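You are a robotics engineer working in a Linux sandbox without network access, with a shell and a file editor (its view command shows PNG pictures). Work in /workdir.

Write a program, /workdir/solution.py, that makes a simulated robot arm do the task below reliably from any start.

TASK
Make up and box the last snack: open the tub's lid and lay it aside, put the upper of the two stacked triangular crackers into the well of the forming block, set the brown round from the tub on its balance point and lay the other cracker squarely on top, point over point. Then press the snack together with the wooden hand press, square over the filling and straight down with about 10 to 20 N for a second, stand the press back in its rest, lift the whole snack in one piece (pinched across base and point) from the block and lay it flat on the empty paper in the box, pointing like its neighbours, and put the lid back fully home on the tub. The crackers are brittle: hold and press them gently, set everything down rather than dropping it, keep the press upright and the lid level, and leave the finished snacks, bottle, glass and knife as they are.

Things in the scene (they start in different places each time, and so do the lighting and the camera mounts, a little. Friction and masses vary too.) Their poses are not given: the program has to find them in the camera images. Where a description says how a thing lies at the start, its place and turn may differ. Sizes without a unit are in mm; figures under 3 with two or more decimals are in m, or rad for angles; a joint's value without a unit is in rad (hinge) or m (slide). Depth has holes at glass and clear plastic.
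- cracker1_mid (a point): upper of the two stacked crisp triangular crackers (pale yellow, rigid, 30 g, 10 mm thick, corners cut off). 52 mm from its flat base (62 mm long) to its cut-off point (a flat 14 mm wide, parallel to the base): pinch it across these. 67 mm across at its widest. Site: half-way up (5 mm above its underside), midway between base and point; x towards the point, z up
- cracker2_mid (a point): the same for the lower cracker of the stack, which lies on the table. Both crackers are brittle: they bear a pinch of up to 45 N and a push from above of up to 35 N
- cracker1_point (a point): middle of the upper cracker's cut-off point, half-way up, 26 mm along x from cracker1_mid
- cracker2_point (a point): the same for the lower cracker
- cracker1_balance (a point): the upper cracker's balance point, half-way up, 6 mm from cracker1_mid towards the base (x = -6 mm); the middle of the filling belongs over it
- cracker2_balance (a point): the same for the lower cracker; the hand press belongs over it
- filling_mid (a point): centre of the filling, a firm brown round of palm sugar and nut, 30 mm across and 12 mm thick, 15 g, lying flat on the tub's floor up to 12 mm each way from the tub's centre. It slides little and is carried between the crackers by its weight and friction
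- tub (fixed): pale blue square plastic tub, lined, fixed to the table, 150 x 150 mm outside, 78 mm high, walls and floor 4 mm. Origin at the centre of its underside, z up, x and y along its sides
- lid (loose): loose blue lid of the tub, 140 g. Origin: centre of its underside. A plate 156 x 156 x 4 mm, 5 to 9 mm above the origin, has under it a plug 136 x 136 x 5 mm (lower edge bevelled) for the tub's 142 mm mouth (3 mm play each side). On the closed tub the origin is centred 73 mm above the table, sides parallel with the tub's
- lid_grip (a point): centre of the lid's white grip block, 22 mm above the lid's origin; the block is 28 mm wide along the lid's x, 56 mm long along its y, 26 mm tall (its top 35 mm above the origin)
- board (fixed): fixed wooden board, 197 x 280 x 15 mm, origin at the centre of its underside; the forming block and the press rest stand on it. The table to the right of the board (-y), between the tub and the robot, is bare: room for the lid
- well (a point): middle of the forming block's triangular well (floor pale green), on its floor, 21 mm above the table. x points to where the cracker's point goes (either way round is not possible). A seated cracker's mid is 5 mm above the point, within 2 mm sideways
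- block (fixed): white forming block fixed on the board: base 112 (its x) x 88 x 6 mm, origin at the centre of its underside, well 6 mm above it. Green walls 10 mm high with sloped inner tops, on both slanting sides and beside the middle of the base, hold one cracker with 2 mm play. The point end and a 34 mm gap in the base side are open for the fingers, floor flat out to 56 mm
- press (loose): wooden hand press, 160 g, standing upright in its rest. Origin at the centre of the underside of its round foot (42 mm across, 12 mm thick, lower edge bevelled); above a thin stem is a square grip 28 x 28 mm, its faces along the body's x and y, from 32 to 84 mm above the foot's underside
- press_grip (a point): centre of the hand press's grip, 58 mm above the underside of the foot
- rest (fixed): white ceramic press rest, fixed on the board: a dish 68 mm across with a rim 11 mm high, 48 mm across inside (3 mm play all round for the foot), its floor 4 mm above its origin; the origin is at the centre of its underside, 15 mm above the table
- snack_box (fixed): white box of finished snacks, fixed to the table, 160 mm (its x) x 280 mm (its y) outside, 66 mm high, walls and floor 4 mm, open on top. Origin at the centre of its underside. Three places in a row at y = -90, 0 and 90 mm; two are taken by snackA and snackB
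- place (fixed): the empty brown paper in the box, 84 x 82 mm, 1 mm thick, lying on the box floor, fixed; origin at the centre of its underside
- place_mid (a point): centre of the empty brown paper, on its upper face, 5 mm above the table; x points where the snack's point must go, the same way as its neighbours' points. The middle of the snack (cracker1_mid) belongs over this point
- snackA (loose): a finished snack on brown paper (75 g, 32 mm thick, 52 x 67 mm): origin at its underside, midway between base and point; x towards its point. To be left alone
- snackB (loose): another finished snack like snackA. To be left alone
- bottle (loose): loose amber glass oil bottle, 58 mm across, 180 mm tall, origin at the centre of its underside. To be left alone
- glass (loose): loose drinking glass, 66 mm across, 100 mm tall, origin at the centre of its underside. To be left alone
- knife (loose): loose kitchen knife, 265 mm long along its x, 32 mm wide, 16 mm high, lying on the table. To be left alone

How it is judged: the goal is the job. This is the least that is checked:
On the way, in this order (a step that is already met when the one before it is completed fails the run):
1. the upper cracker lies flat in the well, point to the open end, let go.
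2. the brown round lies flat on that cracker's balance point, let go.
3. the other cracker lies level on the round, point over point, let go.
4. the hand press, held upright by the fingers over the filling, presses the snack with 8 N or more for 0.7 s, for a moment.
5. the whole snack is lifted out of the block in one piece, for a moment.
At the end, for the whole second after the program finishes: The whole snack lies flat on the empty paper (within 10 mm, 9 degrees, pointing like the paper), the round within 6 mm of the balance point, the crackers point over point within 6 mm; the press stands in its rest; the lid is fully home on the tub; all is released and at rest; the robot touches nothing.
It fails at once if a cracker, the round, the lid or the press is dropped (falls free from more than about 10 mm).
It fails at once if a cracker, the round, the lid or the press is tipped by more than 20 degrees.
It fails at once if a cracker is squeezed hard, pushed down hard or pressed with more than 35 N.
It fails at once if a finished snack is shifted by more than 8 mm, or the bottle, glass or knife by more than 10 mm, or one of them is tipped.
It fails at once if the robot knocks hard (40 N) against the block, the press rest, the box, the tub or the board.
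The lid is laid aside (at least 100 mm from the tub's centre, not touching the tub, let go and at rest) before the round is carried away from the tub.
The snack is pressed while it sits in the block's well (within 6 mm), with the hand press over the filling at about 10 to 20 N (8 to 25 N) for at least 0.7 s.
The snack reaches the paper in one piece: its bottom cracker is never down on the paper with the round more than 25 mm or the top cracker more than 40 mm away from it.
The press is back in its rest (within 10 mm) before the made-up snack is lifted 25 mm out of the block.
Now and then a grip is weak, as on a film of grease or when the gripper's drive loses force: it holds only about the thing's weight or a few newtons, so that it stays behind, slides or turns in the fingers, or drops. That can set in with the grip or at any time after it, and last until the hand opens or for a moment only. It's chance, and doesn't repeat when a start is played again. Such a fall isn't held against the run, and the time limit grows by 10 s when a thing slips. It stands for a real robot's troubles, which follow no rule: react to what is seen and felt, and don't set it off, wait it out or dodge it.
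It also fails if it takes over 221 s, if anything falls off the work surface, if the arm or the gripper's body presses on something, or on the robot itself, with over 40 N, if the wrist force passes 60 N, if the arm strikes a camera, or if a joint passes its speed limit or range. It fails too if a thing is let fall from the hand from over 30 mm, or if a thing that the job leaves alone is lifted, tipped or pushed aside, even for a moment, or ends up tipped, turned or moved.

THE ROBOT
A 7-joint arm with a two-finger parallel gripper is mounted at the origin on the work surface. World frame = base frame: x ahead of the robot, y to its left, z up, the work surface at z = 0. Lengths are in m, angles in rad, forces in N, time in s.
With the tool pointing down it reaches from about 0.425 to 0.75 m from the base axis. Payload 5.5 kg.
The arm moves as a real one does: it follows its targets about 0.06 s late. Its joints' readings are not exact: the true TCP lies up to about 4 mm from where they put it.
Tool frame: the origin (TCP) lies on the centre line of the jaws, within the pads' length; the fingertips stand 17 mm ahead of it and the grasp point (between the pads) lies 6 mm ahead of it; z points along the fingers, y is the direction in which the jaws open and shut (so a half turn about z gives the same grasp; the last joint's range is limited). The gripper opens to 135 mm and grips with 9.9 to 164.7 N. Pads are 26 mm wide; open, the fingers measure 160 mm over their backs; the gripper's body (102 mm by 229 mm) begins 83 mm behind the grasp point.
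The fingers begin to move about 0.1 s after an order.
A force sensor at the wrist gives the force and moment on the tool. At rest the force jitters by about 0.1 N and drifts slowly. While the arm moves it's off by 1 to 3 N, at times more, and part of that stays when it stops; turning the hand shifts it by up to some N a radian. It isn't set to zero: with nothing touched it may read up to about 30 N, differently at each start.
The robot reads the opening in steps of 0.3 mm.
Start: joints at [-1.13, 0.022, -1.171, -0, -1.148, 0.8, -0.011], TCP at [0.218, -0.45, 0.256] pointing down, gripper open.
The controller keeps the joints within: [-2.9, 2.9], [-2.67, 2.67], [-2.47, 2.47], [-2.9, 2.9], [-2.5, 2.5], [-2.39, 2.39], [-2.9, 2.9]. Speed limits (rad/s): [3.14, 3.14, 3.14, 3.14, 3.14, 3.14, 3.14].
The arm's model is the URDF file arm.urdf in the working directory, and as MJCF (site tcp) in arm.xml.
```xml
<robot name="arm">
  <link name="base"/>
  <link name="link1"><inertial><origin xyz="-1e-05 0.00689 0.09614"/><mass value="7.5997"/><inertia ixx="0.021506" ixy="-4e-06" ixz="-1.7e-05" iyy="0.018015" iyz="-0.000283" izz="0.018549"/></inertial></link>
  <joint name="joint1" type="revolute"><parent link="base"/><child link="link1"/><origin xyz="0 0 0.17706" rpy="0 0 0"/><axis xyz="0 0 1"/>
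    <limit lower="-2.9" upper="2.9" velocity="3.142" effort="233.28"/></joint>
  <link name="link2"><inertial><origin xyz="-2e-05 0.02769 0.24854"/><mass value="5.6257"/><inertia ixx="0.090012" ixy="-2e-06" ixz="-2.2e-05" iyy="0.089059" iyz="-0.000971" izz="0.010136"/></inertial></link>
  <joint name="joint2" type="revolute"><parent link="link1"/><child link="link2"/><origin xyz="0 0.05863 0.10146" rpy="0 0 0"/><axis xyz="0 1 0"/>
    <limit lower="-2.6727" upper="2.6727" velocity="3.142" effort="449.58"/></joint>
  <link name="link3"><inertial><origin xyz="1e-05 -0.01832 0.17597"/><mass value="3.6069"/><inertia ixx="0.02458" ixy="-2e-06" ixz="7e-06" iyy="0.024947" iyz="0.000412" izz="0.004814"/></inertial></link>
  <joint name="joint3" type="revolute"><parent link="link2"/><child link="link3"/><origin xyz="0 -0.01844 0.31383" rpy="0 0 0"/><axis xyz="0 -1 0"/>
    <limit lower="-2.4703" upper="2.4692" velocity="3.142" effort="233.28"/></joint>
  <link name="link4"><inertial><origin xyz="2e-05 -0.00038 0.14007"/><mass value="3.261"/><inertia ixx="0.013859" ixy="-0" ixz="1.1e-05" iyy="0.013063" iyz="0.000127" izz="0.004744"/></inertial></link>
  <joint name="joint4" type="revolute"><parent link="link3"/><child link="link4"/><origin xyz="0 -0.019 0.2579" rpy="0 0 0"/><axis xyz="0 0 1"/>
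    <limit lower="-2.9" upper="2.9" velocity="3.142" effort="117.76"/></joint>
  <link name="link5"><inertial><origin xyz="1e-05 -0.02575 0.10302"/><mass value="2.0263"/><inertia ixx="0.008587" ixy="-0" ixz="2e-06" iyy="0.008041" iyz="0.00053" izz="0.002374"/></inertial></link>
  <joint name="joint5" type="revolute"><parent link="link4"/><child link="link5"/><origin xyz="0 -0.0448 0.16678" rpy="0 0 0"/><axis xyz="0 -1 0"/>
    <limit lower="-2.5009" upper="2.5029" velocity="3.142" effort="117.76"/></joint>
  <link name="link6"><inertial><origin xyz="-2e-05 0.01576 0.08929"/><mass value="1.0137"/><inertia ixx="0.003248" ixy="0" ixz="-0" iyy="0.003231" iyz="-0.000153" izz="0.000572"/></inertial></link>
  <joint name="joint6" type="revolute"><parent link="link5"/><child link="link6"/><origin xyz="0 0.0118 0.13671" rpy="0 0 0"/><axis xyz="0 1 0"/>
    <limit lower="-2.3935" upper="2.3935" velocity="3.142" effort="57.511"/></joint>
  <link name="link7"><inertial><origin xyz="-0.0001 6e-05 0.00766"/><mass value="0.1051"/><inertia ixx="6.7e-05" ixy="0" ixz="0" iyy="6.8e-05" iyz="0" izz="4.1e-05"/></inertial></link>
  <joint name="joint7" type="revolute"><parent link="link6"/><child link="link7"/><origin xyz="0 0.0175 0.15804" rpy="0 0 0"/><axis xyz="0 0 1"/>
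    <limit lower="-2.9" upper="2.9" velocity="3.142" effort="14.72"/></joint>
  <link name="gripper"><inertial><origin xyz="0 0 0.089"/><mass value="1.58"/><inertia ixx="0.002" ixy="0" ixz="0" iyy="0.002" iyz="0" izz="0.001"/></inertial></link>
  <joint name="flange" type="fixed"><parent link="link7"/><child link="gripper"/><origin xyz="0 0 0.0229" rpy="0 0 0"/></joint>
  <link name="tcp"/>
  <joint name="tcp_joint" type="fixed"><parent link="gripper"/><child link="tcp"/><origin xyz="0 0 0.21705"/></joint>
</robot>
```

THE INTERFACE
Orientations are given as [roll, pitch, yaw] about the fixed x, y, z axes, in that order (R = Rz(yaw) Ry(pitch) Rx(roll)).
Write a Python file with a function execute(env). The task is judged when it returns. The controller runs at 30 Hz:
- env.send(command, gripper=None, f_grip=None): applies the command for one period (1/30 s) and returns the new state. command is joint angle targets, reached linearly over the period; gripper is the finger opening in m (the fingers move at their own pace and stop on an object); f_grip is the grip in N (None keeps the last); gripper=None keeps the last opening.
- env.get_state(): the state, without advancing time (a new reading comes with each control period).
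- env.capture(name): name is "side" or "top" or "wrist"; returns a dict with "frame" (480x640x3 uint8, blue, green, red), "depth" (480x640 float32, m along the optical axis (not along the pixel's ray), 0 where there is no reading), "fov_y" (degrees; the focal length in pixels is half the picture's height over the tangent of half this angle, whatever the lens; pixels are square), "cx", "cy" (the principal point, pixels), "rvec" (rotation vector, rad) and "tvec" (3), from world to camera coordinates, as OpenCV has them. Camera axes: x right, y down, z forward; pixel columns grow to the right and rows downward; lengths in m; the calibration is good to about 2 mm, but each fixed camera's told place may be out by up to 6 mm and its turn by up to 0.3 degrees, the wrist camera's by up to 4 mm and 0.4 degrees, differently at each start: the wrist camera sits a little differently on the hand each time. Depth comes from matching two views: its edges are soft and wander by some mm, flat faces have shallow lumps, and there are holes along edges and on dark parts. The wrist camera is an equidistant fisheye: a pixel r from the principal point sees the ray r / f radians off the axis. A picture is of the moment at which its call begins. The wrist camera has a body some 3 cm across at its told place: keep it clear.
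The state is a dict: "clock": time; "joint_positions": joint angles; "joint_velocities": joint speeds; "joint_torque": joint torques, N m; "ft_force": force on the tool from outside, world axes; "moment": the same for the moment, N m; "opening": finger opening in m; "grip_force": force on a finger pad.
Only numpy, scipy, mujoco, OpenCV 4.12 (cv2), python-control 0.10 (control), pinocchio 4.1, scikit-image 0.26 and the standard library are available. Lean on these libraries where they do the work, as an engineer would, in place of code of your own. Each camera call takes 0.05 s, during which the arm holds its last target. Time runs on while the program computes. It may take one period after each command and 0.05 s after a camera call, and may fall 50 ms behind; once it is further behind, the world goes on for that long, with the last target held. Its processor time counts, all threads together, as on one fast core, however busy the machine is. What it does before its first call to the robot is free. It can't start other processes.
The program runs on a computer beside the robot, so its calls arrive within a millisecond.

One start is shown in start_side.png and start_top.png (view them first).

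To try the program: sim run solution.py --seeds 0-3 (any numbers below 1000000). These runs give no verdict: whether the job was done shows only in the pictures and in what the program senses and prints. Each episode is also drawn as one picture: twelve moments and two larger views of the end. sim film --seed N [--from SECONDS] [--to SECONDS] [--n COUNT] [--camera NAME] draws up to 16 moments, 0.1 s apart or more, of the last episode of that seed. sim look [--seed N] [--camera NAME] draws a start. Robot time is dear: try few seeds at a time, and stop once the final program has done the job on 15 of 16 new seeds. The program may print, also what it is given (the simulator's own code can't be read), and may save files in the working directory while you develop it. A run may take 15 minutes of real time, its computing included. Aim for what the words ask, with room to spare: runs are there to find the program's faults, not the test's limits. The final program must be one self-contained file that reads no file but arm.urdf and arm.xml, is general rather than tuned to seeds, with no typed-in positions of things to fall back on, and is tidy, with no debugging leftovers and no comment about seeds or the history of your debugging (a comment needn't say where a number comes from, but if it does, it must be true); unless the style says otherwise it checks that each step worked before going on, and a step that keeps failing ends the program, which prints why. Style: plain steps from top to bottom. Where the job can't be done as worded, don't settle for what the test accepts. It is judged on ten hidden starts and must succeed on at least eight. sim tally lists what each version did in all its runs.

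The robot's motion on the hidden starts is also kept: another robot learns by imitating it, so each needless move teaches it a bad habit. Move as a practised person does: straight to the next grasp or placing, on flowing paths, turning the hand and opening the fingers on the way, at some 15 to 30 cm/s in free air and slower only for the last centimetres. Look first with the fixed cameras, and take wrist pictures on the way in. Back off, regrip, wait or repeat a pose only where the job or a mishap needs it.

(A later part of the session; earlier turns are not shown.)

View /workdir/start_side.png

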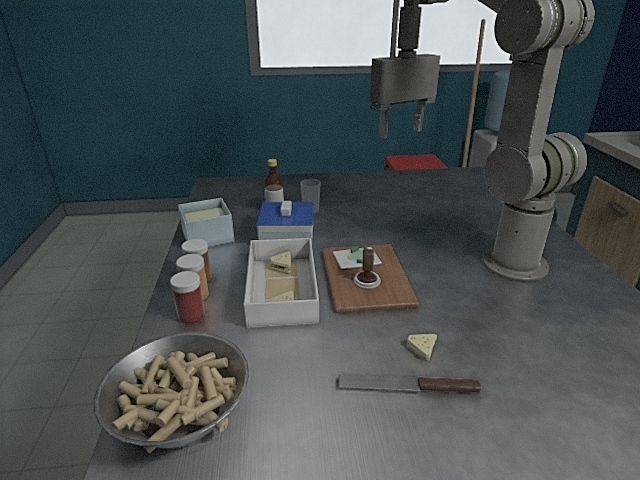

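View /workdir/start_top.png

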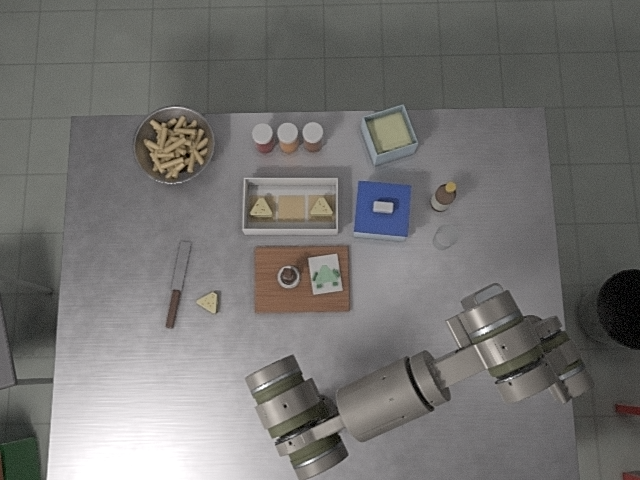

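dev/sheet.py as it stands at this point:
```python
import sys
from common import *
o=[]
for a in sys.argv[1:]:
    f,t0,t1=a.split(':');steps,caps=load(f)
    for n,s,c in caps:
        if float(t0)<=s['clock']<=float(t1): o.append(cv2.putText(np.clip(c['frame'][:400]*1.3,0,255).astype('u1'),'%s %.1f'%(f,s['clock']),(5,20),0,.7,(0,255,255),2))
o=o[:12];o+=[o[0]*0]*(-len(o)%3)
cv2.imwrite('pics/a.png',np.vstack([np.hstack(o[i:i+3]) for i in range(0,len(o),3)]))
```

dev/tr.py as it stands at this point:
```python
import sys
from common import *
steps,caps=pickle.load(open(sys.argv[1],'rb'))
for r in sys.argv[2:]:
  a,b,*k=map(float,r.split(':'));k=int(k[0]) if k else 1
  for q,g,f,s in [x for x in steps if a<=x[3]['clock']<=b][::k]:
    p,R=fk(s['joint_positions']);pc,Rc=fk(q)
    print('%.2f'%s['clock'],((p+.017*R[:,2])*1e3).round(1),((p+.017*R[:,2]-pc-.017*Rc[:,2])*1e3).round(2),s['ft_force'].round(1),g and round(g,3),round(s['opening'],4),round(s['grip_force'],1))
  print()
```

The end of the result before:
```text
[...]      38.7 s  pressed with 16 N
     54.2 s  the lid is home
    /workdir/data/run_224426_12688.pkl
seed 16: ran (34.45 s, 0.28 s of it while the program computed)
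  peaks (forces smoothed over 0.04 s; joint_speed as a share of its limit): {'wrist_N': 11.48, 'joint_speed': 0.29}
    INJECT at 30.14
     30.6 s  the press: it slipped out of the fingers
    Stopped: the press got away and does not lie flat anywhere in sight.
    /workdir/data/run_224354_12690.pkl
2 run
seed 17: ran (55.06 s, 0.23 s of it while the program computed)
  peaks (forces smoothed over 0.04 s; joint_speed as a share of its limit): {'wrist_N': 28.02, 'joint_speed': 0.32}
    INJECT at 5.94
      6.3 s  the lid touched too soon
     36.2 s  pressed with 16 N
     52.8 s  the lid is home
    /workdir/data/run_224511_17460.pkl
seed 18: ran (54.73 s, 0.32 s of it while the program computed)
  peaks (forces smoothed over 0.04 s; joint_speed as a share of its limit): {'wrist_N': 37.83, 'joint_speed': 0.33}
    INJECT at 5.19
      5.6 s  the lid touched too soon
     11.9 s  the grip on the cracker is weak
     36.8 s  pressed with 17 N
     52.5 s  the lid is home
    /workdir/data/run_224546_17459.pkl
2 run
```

```bash
cd /workdir; sed -i 's/steps,caps=pickle.load(open(sys.argv\[1\],.rb.))/steps,caps=load(sys.argv[1])/' dev/tr.py dev/sp.py; python dev/sheet.py 12690:29:35; python dev/tr.py 17459 5.0:6.0;python dev/tr.py 12688 33.9:35.1:2; grep -A22 'seed 18' data/last.txt | head -12
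```

View /workdir/pics/a.png

```text
5.07 [ 269.  -235.4   66.7] [-1.95  2.58  8.18] [-3.  -3.2 -0.4] 0.01 0.0278 45.0
5.10 [ 268.9 -235.8   64. ] [-1.52  2.16  9.65] [-3.1 -3.   0.9] 0.01 0.0278 45.0
5.13 [ 268.8 -236.3   60.2] [-1.28  1.71  9.72] [-3.  -4.2 -0.6] 0.01 0.0278 45.0
5.17 [ 268.7 -236.5   56.2] [-1.3   1.45  9.34] [-3.7 -3.5 -0.7] 0.01 0.0278 45.0
5.20 [ 268.7 -236.6   52.2] [-1.37  1.32  8.85] [-2.  -4.3 -1.6] 0.01 0.0278 45.0
5.23 [ 268.8 -236.8   48.3] [-1.25  1.14  8.37] [-1.9 -4.  -1.5] 0.03 0.0278 45.0
5.27 [ 269.  -237.    44.4] [-1.03  0.91  7.87] [-2.2 -4.2 -1.9] 0.03 0.0278 45.0
5.30 [ 269.2 -237.2   40.6] [-0.85  0.7   7.32] [-1.8 -3.2 -1.8] 0.03 0.0278 45.0
5.33 [ 269.4 -237.3   37. ] [-0.7   0.51  6.78] [-2.4 -4.   0.4] 0.03 0.0288 0.0
5.37 [ 269.6 -237.5   33.6] [-0.54  0.34  6.2 ] [-2.5 -3.6  0.4] 0.03 0.0294 0.0
5.40 [ 269.7 -237.6   30.5] [-0.42  0.2   5.57] [-2.7 -2.8  0.2] 0.03 0.0294 0.0
5.43 [ 269.8 -237.7   27.7] [-0.34  0.09  4.92] [-3.  -3.7 -0.7] 0.01 0.0298 0.0
5.47 [ 269.9 -237.8   25.2] [-0.26  0.01  4.24] [-2.5 -3.3 -0.8] 0.01 0.0298 0.0
5.50 [ 270.  -237.8   23.1] [-0.2  -0.06  3.59] [-1.5 -3.7 -0.6] 0.01 0.0298 0.0
5.53 [ 270.1 -237.9   21.5] [-0.1  -0.14  3.1 ] [-3.5 -1.1 44.8] 0.01 0.0278 43.0
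5.57 [ 270.1 -238.    21.3] [ 0.02 -0.1  -0.2 ] [-21.3  10.7  46.9] 0.01 0.0278 45.0
5.60 [ 270.4 -238.3   21.3] [ 0.35 -0.35 -0.15] [-6.2 -0.6 13.8] 0.01 0.0278 45.0
5.63 [ 270.4 -238.3   21.3] [ 0.35 -0.35 -0.19] [-6.6 -0.5 11.9] 0.01 0.0278 45.0
5.67 [ 270.4 -238.3   21.3] [ 0.35 -0.35 -0.29] [-6.8 -0.5 12.2] 0.01 0.0278 45.0
5.70 [ 270.4 -238.3   21.3] [ 0.34 -0.35 -0.47] [-6.5 -0.7 12.4] 0.01 0.0278 45.0
5.73 [ 270.5 -238.3   21.3] [ 0.42 -0.41 -0.74] [-3.1 -4.2  2.8] 0.01 0.0278 45.0
5.77 [ 270.5 -238.3   21.3] [ 0.42 -0.39 -1.08] [-2.1 -3.4  0.7] 0.01 0.0278 45.0
5.80 [ 270.5 -238.3   21.3] [ 0.42 -0.4  -1.62] [-2.3 -3.8 -0.7] 0.01 0.0278 45.0
5.83 [ 270.5 -238.3   21.3] [ 0.42 -0.4  -2.48] [-1.8 -4.  -0.3] 0.01 0.0278 45.0
5.87 [ 270.2 -238.1   21.3] [ 0.16 -0.17 -3.7 ] [-0.4 -5.2 -0.9] 0.01 0.0278 45.0
5.90 [ 269.6 -237.5   21.6] [-0.49  0.43 -5.16] [-2.3 -3.4 -3.1] 0.01 0.0278 45.0
5.93 [ 269.  -236.9   22.7] [-1.11  0.99 -6.58] [-2.5 -3.6 -2.8] 0.01 0.0278 45.0
5.97 [ 268.6 -236.6   24.7] [-1.47  1.3  -7.87] [-2.8 -3.5 -2.8] 0.01 0.0278 45.0
6.00 [ 268.5 -236.5   27.7] [-1.57  1.38 -8.76] [-2.5 -3.2 -2.7] 0.01 0.0278 45.0

33.92 [430.2 -12.1 162.8] [2.69 4.89 3.42] [-1.4 -1.6  1.1] 0.01 0.0278 60.0
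34.03 [426.9 -19.1 160.6] [0.12 1.1  5.03] [-1.6 -1.2  2.3] 0.03 0.0278 60.0
34.10 [426.3 -20.7 156.6] [-0.2   0.68  6.78] [-2.4 -2.6  2.1] 0.03 0.0278 60.0
34.17 [426.5 -21.6 150.3] [ 0.09 -0.    6.98] [-1.6 -1.6  2.9] 0.03 0.0294 0.0
34.23 [426.6 -21.9 143.3] [ 0.17 -0.09  5.89] [-1.3 -1.3  1.7] 0.01 0.0298 0.2
34.30 [426.5 -22.  137. ] [ 0.02 -0.05  4.28] [ 0.8 -2.3  0.2] 0.01 0.0278 47.6
34.37 [426.1 -22.2 132.1] [-0.3  -0.04  2.6 ] [-1.1 -1.   0.7] 0.01 0.0275 60.0
34.43 [426.1 -22.4 129. ] [-0.36 -0.1   1.35] [-1.4 -1.4  0.6] 0.01 0.0275 60.0
34.50 [426.1 -22.5 127.2] [-0.29 -0.17  0.7 ] [-1.6 -1.   0.8] 0.01 0.0275 60.0
34.57 [426.2 -22.6 126.3] [-0.22 -0.21  0.56] [-1.3 -1.5  1.4] 0.01 0.0275 60.0
34.63 [426.3 -22.6 125.6] [-0.14 -0.23  0.66] [-1.3 -1.3  1.4] 0.01 0.0275 60.0
34.70 [426.4 -22.7 124.8] [-0.07 -0.24  0.71] [-1.1 -1.5  1.1] 0.01 0.0275 60.0
34.77 [426.4 -22.7 124. ] [-0.05 -0.26  0.71] [-0.9 -1.7  0.8] 0.01 0.0275 60.0
34.83 [426.4 -22.8 123.2] [-0.03 -0.26  0.7 ] [-0.7 -1.2  0.6] 0.01 0.0275 60.0
34.90 [426.4 -22.8 122.4] [-0.04 -0.27  0.68] [-0.7 -1.3  1.1] 0.01 0.0275 60.0
34.97 [426.5 -22.9 121.7] [ 0.02 -0.32  0.76] [-1.9 -2.5  5.4] 0.01 0.0275 59.9
35.03 [426.6 -22.9 121.6] [ 0.15 -0.06 -0.09] [-3.5 -2.5  7.7] 0.01 0.0275 59.9
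35.10 [426.6 -22.9 121.6] [ 0.16 -0.07 -0.24] [-3.3 -2.4  7.8] 0.01 0.0275 59.9

seed 18: ran (54.73 s, 0.32 s of it while the program computed)
  peaks (forces smoothed over 0.04 s; joint_speed as a share of its limit): {'wrist_N': 37.83, 'joint_speed': 0.33}
  printed:
    INJECT at 5.19
      3.4 s  DBG pick lid seen-guess [ 0.0013 -0.0056  0.0004 -0.0047] tilt 0.006 err [-0.      0.     -0.0002  0.0001] w 0.0278
      5.6 s  DBG bring lid inhand [-0.0002 -0.0002  0.     -0.0027] tilt 0.004 goal change [0. 0. 0. 0.] err [-0.0001 -0.0002  0.0094 -0.0002]
      5.6 s  the lid touched too soon
      7.3 s  DBG bring lid inhand [ 0.0006  0.0007 -0.0092 -0.0046] tilt 0.004 goal change [0. 0. 0. 0.] err [ 0.0004 -0.0004  0.0002 -0.0001]
      7.6 s  DBG placed lid [ 0.0005 -0.0004  0.0004 -0.0045] tilt 0.006
      7.6 s  the lid is laid aside
     11.8 s  DBG pick cracker seen-guess [0.0035 0.004  0.0003 0.0349] tilt 0.009 err [ 0.      0.0001  0.0001 -0.    ] w 0.0517
     11.9 s  the grip on the cracker is weak
```

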